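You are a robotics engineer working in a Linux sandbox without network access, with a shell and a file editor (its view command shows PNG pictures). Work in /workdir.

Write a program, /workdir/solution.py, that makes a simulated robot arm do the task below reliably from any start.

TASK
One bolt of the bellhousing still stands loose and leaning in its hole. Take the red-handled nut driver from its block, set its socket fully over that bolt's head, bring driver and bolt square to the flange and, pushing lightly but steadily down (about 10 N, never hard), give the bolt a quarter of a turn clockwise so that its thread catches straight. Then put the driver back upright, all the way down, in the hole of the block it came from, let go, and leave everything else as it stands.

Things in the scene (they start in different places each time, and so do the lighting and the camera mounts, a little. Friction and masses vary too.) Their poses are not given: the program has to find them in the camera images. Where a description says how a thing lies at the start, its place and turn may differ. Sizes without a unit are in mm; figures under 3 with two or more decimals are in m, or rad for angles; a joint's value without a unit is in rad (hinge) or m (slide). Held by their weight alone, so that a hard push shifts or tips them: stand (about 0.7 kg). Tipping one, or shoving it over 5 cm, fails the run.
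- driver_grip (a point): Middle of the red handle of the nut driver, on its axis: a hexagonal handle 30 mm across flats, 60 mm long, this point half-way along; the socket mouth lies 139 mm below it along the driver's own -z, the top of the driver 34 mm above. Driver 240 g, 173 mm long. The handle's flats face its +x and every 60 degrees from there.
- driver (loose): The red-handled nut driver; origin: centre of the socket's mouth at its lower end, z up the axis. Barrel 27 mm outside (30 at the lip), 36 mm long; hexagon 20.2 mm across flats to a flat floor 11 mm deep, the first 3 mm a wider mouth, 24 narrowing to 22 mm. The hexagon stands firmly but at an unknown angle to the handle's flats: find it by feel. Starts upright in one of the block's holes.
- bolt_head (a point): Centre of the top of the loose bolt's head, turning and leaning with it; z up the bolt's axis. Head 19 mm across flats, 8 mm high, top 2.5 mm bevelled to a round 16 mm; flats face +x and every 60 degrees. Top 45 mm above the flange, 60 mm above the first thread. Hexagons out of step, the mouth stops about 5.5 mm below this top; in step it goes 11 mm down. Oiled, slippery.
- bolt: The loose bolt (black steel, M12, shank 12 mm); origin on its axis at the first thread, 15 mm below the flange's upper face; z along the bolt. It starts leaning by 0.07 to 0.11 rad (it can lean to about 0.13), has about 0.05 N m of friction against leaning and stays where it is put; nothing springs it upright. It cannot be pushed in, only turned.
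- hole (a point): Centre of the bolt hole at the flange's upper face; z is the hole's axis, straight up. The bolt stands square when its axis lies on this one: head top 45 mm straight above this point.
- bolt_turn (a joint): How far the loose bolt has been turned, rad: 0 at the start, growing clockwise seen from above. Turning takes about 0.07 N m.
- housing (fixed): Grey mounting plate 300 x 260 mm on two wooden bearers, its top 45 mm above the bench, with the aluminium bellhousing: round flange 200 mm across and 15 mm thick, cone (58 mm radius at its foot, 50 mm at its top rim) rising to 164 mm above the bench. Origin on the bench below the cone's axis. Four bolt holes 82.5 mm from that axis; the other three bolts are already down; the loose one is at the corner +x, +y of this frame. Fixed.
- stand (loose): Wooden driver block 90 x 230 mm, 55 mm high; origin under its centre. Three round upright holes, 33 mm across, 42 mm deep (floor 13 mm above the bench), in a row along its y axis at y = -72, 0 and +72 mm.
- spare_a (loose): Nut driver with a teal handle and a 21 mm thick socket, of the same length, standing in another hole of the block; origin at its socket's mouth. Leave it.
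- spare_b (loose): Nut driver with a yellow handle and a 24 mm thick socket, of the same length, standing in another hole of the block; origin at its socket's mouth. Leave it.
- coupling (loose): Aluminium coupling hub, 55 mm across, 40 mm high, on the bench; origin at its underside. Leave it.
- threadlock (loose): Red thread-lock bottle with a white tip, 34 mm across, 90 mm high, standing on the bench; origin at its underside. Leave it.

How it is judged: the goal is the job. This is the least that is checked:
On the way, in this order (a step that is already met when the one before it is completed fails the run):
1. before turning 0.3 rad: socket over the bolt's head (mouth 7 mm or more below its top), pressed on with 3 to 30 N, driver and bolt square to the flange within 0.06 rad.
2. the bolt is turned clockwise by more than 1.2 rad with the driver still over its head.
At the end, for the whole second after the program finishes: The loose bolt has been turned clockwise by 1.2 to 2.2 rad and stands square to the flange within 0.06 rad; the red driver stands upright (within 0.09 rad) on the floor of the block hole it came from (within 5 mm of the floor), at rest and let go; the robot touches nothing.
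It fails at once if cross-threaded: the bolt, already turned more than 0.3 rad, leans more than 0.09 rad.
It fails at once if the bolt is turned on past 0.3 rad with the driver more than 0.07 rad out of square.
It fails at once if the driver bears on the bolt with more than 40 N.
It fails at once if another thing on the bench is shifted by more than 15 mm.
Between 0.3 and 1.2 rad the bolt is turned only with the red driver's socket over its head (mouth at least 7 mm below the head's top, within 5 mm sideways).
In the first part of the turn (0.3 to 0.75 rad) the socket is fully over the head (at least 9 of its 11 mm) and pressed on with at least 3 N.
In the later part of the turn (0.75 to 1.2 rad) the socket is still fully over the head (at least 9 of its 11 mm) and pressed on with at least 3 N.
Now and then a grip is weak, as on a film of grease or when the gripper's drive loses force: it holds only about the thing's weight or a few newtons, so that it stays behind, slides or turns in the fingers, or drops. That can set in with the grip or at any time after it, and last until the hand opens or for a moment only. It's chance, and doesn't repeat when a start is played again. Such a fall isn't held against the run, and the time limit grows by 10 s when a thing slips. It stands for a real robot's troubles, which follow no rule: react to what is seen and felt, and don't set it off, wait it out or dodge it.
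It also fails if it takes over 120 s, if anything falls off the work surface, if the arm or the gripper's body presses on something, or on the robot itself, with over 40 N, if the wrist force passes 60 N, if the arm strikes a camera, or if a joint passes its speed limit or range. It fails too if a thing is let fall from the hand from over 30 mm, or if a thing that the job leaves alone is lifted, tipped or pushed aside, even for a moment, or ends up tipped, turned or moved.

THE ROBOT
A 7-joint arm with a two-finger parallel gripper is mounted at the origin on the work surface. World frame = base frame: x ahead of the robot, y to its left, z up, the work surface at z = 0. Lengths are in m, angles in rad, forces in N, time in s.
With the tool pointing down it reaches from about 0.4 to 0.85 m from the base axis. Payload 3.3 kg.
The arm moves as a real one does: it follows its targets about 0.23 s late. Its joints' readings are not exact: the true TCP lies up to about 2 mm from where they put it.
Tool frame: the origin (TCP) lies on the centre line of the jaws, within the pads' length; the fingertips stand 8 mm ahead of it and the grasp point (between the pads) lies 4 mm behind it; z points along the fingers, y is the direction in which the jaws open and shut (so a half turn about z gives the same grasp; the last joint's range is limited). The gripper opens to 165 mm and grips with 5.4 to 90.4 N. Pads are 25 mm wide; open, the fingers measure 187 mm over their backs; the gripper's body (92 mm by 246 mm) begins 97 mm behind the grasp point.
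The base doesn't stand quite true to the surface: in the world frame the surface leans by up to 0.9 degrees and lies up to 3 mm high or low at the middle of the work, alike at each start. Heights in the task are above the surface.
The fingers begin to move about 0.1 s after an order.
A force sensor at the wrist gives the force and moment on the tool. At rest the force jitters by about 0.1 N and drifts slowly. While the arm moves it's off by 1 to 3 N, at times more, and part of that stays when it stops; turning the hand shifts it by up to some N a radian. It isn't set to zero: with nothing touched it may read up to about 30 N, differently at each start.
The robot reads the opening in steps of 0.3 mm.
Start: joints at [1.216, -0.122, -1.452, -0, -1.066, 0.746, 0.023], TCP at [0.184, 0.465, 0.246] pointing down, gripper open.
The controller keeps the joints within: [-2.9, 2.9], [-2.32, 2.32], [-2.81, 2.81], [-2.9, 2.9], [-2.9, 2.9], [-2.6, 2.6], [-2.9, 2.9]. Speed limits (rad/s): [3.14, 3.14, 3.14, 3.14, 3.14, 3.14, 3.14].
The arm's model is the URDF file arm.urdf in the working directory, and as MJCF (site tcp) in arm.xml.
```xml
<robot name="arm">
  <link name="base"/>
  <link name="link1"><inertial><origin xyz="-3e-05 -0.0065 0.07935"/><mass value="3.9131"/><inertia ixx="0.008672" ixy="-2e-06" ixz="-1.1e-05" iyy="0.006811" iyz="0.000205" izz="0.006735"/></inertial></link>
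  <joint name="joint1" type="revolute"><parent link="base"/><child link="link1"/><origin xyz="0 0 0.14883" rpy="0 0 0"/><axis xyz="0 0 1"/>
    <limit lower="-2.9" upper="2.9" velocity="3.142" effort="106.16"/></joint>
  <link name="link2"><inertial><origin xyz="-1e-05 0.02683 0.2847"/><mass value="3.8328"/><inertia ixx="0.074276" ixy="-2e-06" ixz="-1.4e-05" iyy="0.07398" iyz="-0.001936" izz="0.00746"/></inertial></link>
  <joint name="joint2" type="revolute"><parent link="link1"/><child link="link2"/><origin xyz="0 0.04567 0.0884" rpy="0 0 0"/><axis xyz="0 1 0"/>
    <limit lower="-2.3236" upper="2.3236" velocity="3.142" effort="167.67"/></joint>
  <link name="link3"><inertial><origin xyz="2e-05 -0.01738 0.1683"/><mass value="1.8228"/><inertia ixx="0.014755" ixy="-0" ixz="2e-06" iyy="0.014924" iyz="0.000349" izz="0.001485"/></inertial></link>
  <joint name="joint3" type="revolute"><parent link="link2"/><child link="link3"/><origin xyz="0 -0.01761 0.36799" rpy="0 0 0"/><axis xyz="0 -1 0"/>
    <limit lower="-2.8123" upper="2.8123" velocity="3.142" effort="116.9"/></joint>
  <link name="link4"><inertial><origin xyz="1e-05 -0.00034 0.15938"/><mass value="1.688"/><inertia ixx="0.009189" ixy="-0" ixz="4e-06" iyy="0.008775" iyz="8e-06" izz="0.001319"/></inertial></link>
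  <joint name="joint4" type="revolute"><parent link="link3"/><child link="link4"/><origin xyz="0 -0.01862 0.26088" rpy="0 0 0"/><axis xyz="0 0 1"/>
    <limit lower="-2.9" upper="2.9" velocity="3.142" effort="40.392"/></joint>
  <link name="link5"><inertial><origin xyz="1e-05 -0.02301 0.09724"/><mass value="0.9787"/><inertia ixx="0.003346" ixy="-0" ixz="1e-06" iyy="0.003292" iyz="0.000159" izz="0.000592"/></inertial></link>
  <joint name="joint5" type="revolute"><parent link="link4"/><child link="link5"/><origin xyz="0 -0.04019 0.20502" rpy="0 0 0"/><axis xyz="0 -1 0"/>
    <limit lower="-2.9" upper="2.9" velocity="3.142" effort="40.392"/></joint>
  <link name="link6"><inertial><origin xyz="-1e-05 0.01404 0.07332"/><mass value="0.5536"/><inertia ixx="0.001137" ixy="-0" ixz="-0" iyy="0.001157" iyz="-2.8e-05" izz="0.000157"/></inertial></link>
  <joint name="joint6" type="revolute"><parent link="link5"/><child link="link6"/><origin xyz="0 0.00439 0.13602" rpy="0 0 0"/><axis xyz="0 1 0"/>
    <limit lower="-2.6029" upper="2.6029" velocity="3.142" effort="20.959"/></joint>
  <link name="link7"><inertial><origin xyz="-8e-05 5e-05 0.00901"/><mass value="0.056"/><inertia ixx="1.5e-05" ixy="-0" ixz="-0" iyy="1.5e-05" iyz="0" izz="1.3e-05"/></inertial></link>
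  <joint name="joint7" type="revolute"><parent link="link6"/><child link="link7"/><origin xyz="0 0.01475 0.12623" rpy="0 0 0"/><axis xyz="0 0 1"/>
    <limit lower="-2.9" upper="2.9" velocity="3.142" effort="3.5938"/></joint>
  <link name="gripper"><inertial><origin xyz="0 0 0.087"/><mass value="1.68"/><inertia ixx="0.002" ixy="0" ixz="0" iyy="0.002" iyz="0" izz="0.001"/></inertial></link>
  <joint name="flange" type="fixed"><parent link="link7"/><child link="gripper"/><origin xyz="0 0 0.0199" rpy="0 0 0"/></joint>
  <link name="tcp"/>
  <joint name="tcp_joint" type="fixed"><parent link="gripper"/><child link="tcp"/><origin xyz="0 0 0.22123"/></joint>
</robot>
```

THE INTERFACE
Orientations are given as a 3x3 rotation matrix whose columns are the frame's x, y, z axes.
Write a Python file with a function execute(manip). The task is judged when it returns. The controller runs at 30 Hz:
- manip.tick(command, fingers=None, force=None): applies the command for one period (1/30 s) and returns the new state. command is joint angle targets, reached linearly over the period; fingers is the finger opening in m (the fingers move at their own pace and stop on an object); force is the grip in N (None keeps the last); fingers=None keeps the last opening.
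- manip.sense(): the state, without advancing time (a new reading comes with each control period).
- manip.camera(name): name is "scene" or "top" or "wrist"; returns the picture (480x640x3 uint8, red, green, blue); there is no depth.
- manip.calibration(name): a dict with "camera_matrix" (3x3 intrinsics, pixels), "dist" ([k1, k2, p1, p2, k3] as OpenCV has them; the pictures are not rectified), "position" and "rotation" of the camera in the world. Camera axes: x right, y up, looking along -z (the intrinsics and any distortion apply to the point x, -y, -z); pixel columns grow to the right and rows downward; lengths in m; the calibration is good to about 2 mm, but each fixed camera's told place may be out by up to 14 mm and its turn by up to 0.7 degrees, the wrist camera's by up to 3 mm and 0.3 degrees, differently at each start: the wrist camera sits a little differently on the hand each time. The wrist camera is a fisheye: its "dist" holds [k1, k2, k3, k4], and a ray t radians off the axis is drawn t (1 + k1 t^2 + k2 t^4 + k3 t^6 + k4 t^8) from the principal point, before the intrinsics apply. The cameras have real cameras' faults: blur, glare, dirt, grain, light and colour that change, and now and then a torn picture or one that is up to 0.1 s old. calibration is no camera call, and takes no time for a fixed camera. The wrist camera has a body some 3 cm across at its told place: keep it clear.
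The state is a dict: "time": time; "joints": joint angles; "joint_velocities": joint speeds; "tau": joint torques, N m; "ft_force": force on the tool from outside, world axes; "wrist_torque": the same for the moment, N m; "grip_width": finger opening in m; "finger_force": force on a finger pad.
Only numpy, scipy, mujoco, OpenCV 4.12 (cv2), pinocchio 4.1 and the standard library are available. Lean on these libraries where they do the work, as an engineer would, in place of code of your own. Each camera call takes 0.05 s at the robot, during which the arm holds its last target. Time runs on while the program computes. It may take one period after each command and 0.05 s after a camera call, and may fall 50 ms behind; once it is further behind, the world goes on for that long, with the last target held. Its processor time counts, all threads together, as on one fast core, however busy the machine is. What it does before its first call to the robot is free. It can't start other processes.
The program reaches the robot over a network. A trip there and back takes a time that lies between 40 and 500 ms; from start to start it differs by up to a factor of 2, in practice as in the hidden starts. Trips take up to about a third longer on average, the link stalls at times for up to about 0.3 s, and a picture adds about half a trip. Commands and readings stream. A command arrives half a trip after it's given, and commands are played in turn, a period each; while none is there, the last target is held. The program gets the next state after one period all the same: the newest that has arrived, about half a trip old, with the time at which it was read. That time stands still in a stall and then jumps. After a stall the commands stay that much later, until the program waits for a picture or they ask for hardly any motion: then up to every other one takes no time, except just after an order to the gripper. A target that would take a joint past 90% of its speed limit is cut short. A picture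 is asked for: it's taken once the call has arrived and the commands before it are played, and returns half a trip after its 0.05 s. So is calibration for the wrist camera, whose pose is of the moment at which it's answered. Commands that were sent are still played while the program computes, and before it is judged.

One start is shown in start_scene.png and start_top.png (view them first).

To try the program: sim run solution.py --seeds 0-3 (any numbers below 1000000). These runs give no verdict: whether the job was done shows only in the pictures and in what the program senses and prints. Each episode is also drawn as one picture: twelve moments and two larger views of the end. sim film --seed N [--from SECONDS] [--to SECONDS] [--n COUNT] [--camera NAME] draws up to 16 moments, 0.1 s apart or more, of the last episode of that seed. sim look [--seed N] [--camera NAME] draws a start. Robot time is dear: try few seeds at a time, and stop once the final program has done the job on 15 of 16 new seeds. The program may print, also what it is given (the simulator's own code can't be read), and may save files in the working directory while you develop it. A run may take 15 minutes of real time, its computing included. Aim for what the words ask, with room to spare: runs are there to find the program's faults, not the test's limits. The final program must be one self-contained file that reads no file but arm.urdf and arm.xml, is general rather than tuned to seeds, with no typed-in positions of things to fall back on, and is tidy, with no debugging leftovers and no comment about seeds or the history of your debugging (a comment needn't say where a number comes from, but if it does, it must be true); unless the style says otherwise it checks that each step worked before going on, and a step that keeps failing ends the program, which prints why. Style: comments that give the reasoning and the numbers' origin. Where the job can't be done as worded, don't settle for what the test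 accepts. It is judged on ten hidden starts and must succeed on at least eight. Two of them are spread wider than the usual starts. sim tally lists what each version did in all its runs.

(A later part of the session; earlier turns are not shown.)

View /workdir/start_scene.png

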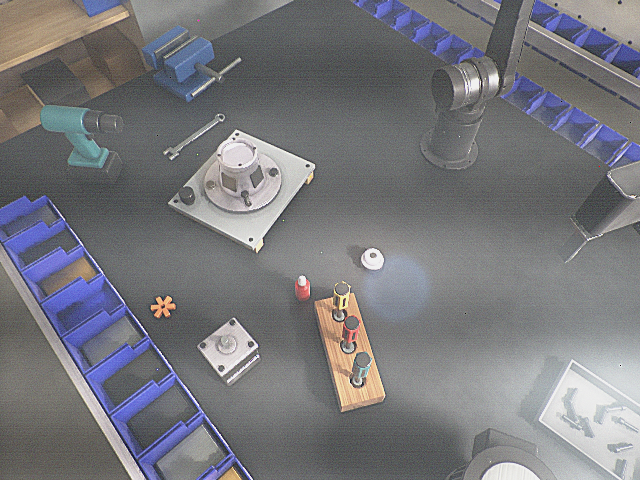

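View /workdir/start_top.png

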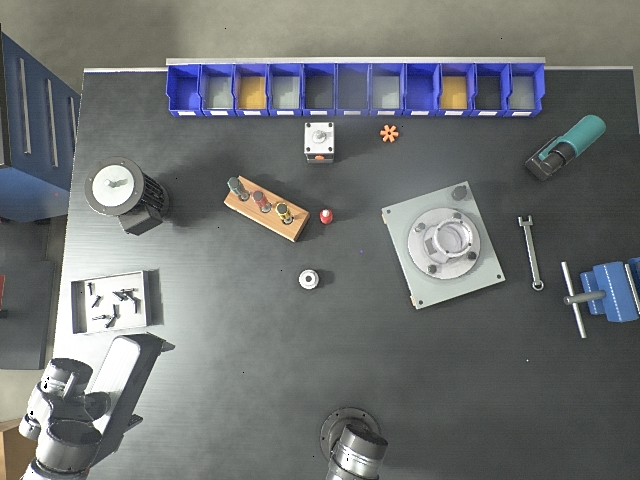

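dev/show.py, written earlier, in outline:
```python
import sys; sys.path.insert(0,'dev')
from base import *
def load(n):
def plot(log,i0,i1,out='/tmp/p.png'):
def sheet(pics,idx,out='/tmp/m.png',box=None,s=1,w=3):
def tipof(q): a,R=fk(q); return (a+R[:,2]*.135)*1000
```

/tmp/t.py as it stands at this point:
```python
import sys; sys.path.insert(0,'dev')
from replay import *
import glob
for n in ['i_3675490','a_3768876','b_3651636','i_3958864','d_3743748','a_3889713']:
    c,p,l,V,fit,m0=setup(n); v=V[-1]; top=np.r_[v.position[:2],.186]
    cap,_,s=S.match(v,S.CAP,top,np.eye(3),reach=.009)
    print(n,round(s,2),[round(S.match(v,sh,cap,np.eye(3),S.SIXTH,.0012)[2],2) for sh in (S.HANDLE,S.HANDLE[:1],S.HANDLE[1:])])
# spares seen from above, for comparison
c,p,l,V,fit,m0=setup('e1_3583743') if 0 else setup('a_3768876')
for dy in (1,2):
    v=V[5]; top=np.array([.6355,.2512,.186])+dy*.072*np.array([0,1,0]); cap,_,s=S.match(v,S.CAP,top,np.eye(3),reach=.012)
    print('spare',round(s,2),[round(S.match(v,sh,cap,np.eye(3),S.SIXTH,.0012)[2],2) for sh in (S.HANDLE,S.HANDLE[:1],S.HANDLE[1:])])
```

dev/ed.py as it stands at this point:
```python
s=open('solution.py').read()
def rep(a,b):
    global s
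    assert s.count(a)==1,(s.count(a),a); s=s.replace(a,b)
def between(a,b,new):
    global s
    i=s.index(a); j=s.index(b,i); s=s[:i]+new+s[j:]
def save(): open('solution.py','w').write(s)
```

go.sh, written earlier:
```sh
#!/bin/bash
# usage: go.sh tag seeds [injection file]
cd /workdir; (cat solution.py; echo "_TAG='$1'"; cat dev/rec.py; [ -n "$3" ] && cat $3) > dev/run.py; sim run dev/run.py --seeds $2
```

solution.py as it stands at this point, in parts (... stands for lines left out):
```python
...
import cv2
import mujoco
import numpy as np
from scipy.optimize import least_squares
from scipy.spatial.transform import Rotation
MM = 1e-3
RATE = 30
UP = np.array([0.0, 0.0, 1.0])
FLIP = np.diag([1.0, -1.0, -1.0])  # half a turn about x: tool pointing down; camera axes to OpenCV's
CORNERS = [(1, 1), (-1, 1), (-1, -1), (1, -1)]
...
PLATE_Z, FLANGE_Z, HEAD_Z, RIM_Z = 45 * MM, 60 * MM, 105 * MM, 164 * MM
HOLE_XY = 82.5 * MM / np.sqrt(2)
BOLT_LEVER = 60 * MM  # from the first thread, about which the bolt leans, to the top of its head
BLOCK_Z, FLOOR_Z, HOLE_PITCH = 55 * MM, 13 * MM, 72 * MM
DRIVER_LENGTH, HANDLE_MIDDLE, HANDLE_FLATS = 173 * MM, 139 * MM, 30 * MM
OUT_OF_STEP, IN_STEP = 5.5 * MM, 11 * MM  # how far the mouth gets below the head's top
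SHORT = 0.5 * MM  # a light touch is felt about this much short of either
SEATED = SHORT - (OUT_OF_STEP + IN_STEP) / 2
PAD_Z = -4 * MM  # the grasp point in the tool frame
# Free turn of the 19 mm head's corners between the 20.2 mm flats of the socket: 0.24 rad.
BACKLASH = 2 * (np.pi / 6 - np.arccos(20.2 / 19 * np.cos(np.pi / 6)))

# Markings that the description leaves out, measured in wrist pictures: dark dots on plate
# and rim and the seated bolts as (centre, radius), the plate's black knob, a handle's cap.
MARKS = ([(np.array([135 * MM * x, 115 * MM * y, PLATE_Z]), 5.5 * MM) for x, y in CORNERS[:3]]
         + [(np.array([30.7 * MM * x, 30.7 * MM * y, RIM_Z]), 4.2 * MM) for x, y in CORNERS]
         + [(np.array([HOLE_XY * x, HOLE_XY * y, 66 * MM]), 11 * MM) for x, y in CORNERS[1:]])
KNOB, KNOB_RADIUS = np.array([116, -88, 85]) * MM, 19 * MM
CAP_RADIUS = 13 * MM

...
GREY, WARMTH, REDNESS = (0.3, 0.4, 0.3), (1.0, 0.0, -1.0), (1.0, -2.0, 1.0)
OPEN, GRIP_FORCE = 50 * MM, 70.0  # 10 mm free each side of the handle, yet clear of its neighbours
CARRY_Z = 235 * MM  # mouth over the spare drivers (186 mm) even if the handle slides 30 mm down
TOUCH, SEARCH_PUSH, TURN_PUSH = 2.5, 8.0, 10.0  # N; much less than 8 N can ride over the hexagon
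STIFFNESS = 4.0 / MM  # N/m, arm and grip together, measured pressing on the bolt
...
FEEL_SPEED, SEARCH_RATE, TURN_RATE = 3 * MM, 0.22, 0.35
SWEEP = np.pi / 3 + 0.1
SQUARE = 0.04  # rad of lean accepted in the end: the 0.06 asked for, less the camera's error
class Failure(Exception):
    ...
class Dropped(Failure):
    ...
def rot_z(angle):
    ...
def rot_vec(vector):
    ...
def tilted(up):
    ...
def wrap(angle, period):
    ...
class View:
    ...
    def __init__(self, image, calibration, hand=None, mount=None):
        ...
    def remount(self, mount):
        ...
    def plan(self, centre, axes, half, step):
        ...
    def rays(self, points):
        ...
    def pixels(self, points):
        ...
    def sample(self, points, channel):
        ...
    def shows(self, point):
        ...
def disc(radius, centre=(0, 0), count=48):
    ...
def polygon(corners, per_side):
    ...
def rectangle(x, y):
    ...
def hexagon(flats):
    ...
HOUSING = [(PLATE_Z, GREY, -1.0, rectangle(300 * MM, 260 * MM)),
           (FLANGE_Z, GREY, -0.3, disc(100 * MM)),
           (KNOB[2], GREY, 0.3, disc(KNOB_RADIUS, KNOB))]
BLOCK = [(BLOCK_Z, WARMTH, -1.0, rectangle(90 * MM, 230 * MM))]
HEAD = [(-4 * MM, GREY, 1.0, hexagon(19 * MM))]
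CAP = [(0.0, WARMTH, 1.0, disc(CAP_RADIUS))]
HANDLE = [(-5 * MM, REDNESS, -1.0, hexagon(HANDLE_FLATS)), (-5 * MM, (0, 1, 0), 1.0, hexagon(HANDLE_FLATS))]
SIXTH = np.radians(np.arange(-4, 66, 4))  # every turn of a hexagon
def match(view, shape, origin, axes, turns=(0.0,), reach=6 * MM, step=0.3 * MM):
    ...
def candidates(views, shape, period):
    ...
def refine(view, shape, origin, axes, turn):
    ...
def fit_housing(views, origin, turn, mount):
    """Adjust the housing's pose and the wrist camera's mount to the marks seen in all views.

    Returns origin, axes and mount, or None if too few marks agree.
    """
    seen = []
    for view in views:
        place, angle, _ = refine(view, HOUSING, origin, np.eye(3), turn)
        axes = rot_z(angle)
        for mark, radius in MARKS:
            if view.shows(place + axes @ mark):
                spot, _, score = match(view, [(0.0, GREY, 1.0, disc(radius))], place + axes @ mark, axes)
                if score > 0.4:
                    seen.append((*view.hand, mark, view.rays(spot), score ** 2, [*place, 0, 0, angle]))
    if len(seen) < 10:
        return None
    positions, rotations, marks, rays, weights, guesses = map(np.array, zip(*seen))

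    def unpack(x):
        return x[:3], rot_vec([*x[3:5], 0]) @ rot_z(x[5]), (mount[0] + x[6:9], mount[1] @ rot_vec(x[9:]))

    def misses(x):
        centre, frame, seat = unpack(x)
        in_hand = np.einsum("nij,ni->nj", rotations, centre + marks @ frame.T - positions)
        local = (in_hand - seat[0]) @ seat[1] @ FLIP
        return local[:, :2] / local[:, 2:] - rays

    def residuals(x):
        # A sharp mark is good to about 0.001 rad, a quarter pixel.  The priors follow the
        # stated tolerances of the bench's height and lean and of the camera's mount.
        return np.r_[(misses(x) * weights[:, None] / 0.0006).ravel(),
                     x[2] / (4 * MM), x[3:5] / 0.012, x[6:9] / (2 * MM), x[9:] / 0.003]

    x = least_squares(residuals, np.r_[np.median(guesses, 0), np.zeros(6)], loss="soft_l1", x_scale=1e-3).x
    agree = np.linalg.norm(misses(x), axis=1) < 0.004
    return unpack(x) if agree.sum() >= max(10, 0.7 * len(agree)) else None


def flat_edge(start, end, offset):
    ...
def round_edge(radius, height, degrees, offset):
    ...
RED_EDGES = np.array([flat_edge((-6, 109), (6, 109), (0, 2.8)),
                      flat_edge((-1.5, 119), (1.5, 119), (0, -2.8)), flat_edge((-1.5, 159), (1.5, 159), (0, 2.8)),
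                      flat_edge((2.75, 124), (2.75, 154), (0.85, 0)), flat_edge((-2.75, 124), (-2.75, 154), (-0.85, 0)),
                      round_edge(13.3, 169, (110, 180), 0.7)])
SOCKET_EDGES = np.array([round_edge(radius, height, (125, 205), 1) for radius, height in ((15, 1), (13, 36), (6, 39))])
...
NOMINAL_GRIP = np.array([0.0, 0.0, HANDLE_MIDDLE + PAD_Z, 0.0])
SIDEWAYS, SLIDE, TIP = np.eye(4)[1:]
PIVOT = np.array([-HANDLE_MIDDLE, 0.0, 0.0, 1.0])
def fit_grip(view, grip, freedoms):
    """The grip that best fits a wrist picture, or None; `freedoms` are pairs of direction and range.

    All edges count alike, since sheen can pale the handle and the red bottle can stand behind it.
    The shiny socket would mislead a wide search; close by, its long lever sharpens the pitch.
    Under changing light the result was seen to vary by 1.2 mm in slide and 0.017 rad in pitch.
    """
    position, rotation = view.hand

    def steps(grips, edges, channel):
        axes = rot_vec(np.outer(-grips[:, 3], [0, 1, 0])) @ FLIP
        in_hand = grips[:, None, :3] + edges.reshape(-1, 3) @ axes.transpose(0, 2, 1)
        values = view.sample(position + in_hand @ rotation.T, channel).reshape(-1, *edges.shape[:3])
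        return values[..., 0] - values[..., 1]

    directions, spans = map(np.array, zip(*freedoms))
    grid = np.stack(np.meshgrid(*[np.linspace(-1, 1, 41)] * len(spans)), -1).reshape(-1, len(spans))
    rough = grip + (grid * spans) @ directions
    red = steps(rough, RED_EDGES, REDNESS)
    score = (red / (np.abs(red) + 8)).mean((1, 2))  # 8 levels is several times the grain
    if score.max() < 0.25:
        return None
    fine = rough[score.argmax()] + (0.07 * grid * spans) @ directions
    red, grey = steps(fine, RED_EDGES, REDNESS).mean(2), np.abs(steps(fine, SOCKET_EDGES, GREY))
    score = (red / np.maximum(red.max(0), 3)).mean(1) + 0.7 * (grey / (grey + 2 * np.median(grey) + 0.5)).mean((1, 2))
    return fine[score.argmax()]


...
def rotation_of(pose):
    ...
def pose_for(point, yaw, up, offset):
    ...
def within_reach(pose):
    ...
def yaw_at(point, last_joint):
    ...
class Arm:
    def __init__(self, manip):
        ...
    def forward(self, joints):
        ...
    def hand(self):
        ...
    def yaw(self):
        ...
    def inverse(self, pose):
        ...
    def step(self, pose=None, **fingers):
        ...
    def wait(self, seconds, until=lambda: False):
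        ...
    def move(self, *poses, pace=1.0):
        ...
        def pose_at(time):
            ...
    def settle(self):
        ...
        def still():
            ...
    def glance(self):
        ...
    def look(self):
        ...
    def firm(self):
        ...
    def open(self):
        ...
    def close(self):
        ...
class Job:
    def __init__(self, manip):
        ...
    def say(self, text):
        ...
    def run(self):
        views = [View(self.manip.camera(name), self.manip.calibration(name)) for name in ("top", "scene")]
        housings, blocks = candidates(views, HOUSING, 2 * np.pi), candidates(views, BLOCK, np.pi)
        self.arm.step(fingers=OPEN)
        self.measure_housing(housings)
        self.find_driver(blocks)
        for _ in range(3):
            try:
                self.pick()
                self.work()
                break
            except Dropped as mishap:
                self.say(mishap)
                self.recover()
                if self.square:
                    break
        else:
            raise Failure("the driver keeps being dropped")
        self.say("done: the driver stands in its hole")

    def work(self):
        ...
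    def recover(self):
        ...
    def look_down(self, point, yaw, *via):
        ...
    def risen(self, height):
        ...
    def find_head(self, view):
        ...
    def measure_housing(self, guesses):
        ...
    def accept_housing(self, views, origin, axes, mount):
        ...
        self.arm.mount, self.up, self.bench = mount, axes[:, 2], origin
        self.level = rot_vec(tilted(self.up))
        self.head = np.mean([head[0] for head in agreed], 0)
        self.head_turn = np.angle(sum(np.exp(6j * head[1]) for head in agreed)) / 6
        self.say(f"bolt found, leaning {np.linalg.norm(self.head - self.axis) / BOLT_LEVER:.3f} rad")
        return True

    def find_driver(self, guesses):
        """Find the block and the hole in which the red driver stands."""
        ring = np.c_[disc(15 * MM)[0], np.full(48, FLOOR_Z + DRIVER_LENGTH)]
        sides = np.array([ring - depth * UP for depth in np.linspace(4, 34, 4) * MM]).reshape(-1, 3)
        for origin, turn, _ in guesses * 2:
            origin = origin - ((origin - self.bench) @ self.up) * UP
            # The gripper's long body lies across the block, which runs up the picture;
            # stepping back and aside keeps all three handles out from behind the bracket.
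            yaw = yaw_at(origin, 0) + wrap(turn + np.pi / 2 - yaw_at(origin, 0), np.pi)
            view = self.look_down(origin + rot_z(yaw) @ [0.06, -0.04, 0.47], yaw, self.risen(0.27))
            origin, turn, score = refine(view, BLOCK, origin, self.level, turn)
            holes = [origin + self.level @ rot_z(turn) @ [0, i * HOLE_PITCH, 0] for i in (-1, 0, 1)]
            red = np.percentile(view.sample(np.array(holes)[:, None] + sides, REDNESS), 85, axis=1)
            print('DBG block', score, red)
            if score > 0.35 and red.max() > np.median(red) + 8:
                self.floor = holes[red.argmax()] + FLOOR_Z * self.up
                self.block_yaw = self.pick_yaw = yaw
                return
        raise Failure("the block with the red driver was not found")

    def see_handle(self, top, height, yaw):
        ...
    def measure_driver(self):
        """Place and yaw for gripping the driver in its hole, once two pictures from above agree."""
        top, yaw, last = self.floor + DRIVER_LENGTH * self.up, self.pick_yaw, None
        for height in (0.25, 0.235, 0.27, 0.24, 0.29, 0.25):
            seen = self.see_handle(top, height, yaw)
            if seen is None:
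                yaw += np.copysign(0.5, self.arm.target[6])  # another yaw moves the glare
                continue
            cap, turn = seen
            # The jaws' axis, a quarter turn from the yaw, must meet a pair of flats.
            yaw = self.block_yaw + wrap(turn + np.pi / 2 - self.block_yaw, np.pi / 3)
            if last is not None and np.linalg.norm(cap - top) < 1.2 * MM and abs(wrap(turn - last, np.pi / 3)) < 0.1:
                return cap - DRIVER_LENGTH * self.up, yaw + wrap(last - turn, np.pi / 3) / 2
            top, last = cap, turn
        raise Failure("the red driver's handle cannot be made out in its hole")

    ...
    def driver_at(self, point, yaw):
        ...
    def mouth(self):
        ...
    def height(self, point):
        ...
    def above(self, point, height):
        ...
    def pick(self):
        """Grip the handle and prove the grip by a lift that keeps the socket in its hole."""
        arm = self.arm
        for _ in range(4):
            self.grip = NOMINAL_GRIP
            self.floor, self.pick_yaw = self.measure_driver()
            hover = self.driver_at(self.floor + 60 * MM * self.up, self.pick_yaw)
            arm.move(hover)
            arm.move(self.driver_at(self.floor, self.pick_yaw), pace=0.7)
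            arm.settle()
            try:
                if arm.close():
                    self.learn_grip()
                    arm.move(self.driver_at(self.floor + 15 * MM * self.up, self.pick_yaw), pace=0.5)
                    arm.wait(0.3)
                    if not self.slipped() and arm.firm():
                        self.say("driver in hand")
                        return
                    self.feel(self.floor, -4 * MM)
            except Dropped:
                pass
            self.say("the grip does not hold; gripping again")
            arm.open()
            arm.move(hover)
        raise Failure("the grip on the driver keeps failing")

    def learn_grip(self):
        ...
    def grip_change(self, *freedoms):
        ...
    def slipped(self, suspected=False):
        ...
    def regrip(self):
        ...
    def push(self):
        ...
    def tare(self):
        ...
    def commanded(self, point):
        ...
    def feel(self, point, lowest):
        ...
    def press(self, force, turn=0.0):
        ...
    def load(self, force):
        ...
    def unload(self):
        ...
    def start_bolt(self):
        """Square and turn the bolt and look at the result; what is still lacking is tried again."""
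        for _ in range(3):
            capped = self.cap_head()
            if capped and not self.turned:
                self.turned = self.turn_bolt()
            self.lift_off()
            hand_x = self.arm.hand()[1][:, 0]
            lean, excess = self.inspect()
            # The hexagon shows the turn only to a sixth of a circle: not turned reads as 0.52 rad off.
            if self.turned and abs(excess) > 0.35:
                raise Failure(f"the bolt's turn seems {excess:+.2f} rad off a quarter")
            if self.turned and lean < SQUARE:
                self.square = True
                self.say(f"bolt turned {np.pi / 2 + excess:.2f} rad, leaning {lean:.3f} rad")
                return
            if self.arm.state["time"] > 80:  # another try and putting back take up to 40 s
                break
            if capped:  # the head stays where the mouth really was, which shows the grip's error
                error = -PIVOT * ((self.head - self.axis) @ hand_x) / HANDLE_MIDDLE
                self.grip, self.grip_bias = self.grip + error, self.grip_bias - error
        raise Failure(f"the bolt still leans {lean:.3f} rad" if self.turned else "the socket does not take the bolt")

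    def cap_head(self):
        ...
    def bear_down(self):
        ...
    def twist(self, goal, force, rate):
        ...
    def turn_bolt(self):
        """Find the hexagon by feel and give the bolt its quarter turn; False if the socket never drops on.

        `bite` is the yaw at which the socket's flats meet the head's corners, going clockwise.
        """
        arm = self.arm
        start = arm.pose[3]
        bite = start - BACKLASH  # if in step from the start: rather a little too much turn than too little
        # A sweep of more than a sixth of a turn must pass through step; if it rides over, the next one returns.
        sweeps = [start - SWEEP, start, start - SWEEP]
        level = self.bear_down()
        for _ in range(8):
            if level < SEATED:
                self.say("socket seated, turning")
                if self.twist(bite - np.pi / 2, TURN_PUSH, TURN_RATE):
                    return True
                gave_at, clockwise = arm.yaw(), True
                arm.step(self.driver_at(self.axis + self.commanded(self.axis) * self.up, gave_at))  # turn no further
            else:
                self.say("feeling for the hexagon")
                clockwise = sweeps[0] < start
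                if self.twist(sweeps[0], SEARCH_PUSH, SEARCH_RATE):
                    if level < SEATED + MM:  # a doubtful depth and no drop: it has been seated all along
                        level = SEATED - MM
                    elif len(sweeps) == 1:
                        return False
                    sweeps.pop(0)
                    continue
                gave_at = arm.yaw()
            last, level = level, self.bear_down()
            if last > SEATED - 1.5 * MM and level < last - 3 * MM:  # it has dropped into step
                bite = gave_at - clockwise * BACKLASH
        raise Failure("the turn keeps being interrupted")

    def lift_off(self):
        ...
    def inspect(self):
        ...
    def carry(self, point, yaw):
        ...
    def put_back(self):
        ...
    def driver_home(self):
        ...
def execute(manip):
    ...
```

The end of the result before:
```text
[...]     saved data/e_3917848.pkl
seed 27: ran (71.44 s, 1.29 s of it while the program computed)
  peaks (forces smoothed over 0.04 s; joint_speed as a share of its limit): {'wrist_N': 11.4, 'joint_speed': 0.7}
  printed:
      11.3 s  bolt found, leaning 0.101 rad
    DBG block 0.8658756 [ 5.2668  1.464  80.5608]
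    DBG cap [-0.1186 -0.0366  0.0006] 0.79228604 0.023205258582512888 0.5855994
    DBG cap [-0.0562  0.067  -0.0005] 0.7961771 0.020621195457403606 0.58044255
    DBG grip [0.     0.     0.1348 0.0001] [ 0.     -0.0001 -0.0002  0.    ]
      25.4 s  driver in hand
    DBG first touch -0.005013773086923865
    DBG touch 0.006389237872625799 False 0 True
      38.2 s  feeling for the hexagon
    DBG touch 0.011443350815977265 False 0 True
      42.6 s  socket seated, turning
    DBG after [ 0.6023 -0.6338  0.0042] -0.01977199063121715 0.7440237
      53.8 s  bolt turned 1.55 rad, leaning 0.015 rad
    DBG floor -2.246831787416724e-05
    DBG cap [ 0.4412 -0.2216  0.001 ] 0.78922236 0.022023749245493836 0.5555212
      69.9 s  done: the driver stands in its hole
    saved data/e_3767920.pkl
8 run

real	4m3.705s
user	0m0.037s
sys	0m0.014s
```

```bash
cd /workdir; cat > /tmp/t.py <<'E'
import sys,glob; sys.path.insert(0,'dev')
from show import *
np.set_printoptions(precision=2)
for f in sorted(glob.glob('data/[abde]_*.pkl')):
    c,p,l=load(f)
    W=np.array([s['grip_width'] for *_,s in l]); FF=np.array([s['finger_force'] for *_,s in l]); h=np.where(FF>60)[0]
    seg=slice(h[0]+2,h[-1]-2)
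    rows=[(s['joints'][6],s['ft_force'][2],s['wrist_torque'][2]) for n,im,s,i in p[2:5]]
    # rest readings with the driver hanging: before the touch, and at the inspection picture
    T=np.array([tipof(q) for q,*_ in l]); F=np.array([s['ft_force'][2] for *_,s in l]); Q=np.array([s['joints'][6] for *_,s in l])
    hang=[(s['time'],s['joints'][6],F[i-3:i].mean()) for n,im,s,i in p[2:] if s['grip_width']<.031]
    dt=np.diff([s['time'] for *_,s in l])
    print(f[5:-4],'minFF %.0f'%FF[seg].min(),'empty q7/Fz',np.array(rows)[:,0],np.array(rows)[:,1]-rows[0][1],'Tz',np.array(rows)[:,2]-rows[0][2])
    k=[i for n,im,s,i in p[2:] if s['grip_width']<.031]
    i0=k[2]+np.argmax(np.abs(np.diff(T[k[2]+20:,2]))>.09)+20
    ins=[i for n,im,s,i in p[2:] if s['grip_width']<.031 and tipof(s['joints'])[2]>200]
    if ins: print('      hanging: q7 %.2f -> %.2f  dFz %.2f'%(Q[i0],Q[ins[0]],F[ins[0]-4:ins[0]+1].mean()-F[i0:i0+10].mean()))
E
python3 /tmp/t.py
```

```text
a_3768876 minFF 70 empty q7/Fz [ 1.62  0.17 -1.38] [ 0.   -0.39 -0.33] Tz [0.   0.03 0.03]
      hanging: q7 -1.29 -> 1.03  dFz -0.20
a_3889713 minFF 70 empty q7/Fz [ 1.63  0.18 -1.39] [0.   0.08 0.06] Tz [0.   0.01 0.02]
      hanging: q7 -1.28 -> 1.32  dFz 0.28
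b_3651636 minFF 70 empty q7/Fz [ 1.64  0.18 -1.4 ] [0.   0.02 0.12] Tz [ 0.   -0.06 -0.08]
      hanging: q7 0.02 -> 1.76  dFz -0.06
b_3778793 minFF 70 empty q7/Fz [1.62 1.62 0.17] [0.   0.1  0.28] Tz [ 0.   -0.    0.25]
      hanging: q7 -0.23 -> -0.30  dFz -0.32
b_3779756 minFF 70 empty q7/Fz [ 1.62  0.17 -1.38] [ 0.   -0.08 -0.12] Tz [ 0.   -0.02  0.09]
      hanging: q7 -0.88 -> -1.05  dFz 0.03
b_3999574 minFF 70 empty q7/Fz [ 1.62  0.17 -1.38] [0.   0.49 0.36] Tz [ 0.   -0.08 -0.45]
      hanging: q7 0.02 -> 2.00  dFz 0.19
d_3743748 minFF 70 empty q7/Fz [1.62 1.62 0.17] [ 0.    0.05 -0.01] Tz [ 0.   -0.01 -0.06]
      hanging: q7 -2.59 -> -1.04  dFz -0.25
d_3778793 minFF 70 empty q7/Fz [1.62 1.62 0.17] [0.   0.18 0.33] Tz [ 0.   -0.01  0.26]
      hanging: q7 -0.22 -> 1.51  dFz -0.27
d_3924784 minFF 70 empty q7/Fz [ 1.64  0.18 -1.4 ] [0.   0.5  0.36] Tz [0.   0.1  0.12]
      hanging: q7 -0.82 -> 0.92  dFz -0.06
d_3967718 minFF 70 empty q7/Fz [ 1.64  0.18 -1.39] [0.   0.2  0.24] Tz [0.   0.28 0.04]
      hanging: q7 -0.44 -> 1.91  dFz 0.21
e_3615560 minFF 70 empty q7/Fz [ 1.64  0.18 -1.4 ] [ 0.   -0.12 -0.04] Tz [ 0.   -0.02 -0.19]
      hanging: q7 -2.68 -> -0.85  dFz -0.25
e_3677574 minFF 70 empty q7/Fz [ 1.62  0.17 -1.38] [0.   0.29 0.18] Tz [ 0.   -0.    0.06]
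      hanging: q7 -0.43 -> 1.56  dFz -0.30
e_3767920 minFF 70 empty q7/Fz [ 1.64  0.18 -1.39] [ 0.    0.05 -0.27] Tz [ 0.    0.   -0.04]
      hanging: q7 -2.68 -> -0.76  dFz -0.19
e_3807970 minFF 70 empty q7/Fz [ 1.63  0.17 -1.38] [0.   0.21 0.21] Tz [ 0.   -0.06 -0.09]
      hanging: q7 -0.47 -> 1.54  dFz -0.57
e_3841701 minFF 70 empty q7/Fz [ 1.63  0.17 -1.38] [0.   0.31 0.13] Tz [ 0.   -0.44 -0.21]
      hanging: q7 -0.28 -> 1.95  dFz 0.10
e_3917848 minFF 70 empty q7/Fz [ 1.63  0.18 -1.39] [ 0.    0.08 -0.13] Tz [ 0.   -0.14 -0.15]
      hanging: q7 -0.71 -> 1.50  dFz -0.37
e_3940886 minFF 70 empty q7/Fz [ 1.62  0.17 -1.38] [ 0.   -0.05  0.26] Tz [0.   0.1  0.32]
      hanging: q7 -2.68 -> -0.50  dFz 0.29
e_3951884 minFF 70 empty q7/Fz [ 1.64  0.18 -1.39] [ 0.   -0.19 -0.13] Tz [ 0.   -0.17 -0.03]
      hanging: q7 -0.51 -> 1.36  dFz 0.29
```

```bash
cd /workdir; cat > /tmp/e.py <<'E'
import sys; sys.path.insert(0,'dev')
from ed import *
between("# Free turn of the 19 mm","\n# Markings",'''# Free turn of the 19 mm head's corners between the socket's 20.2 mm flats (0.24 rad), plus
# the 0.05 rad by which pictures showed the bolt falling short with that figure alone.
BACKLASH = 2 * (np.pi / 6 - np.arccos(20.2 / 19 * np.cos(np.pi / 6))) + 0.05
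''')
rep("housings, blocks = candidates(views, HOUSING, 2 * np.pi), candidates(views, BLOCK, np.pi)","housings, self.blocks = candidates(views, HOUSING, 2 * np.pi), candidates(views, BLOCK, np.pi)")
rep("        self.find_driver(blocks)\n","        self.find_driver()\n")
rep("def find_driver(self, guesses):","def find_driver(self):")
rep("in guesses * 2:","in self.blocks * 2:")
rep('''once two pictures from above agree."""''','''once two pictures from above agree, or None."""''')
rep('''        raise Failure("the red driver's handle cannot be made out in its hole")
''','''        return None
''')
rep('''            self.floor, self.pick_yaw = self.measure_driver()
''','''            found = self.measure_driver()
            if found is None:
                self.say("the red handle is not where it was expected; looking for it again")
                self.find_driver()
                continue
            self.floor, self.pick_yaw = found
''')
rep('''            arm.move(hover)
        raise Failure("the grip on the driver keeps failing")''','''            arm.move(hover)
        raise Failure("the driver cannot be taken from its hole")''')
rep("take up to 40 s","take about 40 s")
save()
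E
python3 /tmp/e.py
cat > /tmp/i3.py <<'E'
_pb=Job.put_back
def _p(self):
    self.floor=self.floor+np.array([.002,-.0022,0]); _pb(self)
Job.put_back=_p
_in=Job.inspect; _c=[0]
def _i(self):
    r=_in(self); _c[0]+=1
    return (0.05,r[1]) if _c[0]==1 else r
Job.inspect=_i
E
dev/go.sh j 31 /tmp/i3.py | grep -v 'drawn'
(cat dev/inj.py; cat <<'E'
_pk0=Job.pick
def _pick(self):
    _pk0(self); a=self.arm; x=a.hand()[1][:,0]
    a.step(force=5.4); a.wait(.4); a.move(a.pose+np.r_[x*.012,0,0,0],pace=.3); a.wait(.6); a.step(force=70); a.wait(.5); print('PIVOTED'); self.slipped(True)
Job.pick=_pick
E
) > /tmp/i4.py
(sed 's/sweeps = \[start - SWEEP, start, start - SWEEP\]/sweeps = [start - 0.01, start + SWEEP]/' solution.py; echo "_TAG='j'"; cat dev/rec.py /tmp/i4.py) > dev/run.py; sim run dev/run.py --seeds 25
```

```text
seed 31: ran (89.93 s, 1.9 s of it while the program computed)
  peaks (forces smoothed over 0.04 s; joint_speed as a share of its limit): {'wrist_N': 9.41, 'joint_speed': 0.69}
  printed:
      10.6 s  bolt found, leaning 0.080 rad
    DBG block 0.87644434 [ 3.0845 43.9292 -2.7697]
    DBG cap [ 0.8138  1.346  -0.0121] 0.73649836 0.06437479643704692 0.4834213
    DBG cap [-0.1127 -0.1043  0.001 ] 0.7321874 0.06655635527268138 0.51270527
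    DBG grip [-0.0001  0.      0.1348  0.0004] [ 0.      0.0001 -0.0002  0.    ]
    DBG slip [-0.0002  0.     -0.0004  0.0015]
      21.7 s  driver in hand
    DBG slip [ 0.0004  0.      0.0009 -0.0026]
    DBG first touch -0.009447479423352438
    DBG touch 0.010455525576302806 False 0 True
      38.3 s  socket seated, turning
    DBG slip [ 0.0007  0.      0.0006 -0.0052]
    DBG after [ 0.555   0.0225 -0.0012] -0.0794845784292858 0.74387026
    DBG slip [ 0.0001  0.      0.0009 -0.0009]
    DBG first touch -0.010861867340148981
    DBG slip [ 0.0025  0.     -0.0003 -0.0177]
    DBG after [-1.0624 -0.307   0.0044] -0.08277455193261807 0.74335396
      67.8 s  bolt turned 1.49 rad, leaning 0.018 rad
    DBG slip [ 0.0022  0.     -0.0008 -0.016 ]
    DBG rim -0.0006856164023772521
    DBG slip [-0.0002  0.     -0.0001  0.0015]
    DBG rim -0.00043821024333924244
    DBG rim -0.00038638682503128847
    DBG rim None
    DBG slip [ 0.0003  0.     -0.0003 -0.002 ]
    DBG floor -2.7673994083396794e-05
    DBG cap [-0.6797  1.6523 -0.0117] 0.7294416 0.04226516128669533 0.48641062
      88.4 s  done: the driver stands in its hole
    saved data/j_3779827.pkl
1 run
seed 25: ran (77.75 s, 1.65 s of it while the program computed)
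  peaks (forces smoothed over 0.04 s; joint_speed as a share of its limit): {'wrist_N': 11.83, 'joint_speed': 0.7}
  printed:
      11.1 s  bolt found, leaning 0.062 rad
    DBG block 0.8698844 [-1.757  60.2785 -1.3388]
    DBG cap [-0.3084  1.5002 -0.0099] 0.80878735 0.31415269068003815 0.55617183
    DBG cap [-0.0694  0.0185 -0.    ] 0.79797924 0.31643214435249667 0.5487141
    DBG grip [-0.      0.      0.1356  0.0002] [ 0.     -0.0004  0.0005  0.    ]
    DBG slip [ 0.0006  0.      0.0001 -0.0044]
      24.5 s  driver in hand
    PIVOTED
    DBG slip [-0.0107  0.      0.0005  0.0768]
    DBG slip [-0.0108  0.      0.0005  0.0776]
      27.9 s  the driver has slid 1 mm and pivoted 0.08 rad
    DBG slip [ 0.0011  0.     -0.0001 -0.0079]
    DBG first touch -0.00647170941702316
    DBG touch 0.00678296865052091 False 0 True
      40.9 s  feeling for the hexagon
      42.0 s  feeling for the hexagon
    DBG touch 0.012044592132730262 False 0 True
      48.7 s  socket seated, turning
    DBG slip [ 0.0013  0.     -0.0005 -0.0096]
    DBG after [ 0.9471  0.5035 -0.0048] -0.018658905183533858 0.73338497
      60.0 s  bolt turned 1.55 rad, leaning 0.018 rad
    DBG slip [ 0.0005  0.      0.0001 -0.0035]
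    DBG rim None
    DBG slip [ 0.0011  0.     -0.0001 -0.0079]
    DBG floor -0.0007724697935048106
    DBG cap [ 1.2033 -0.5029  0.0018] 0.7855234 0.3204011074205014 0.5172122
      76.2 s  done: the driver stands in its hole
    saved data/j_3677574.pkl
seed 25 drawn, picture: /workdir/pics/film_29_25.png
1 run
```

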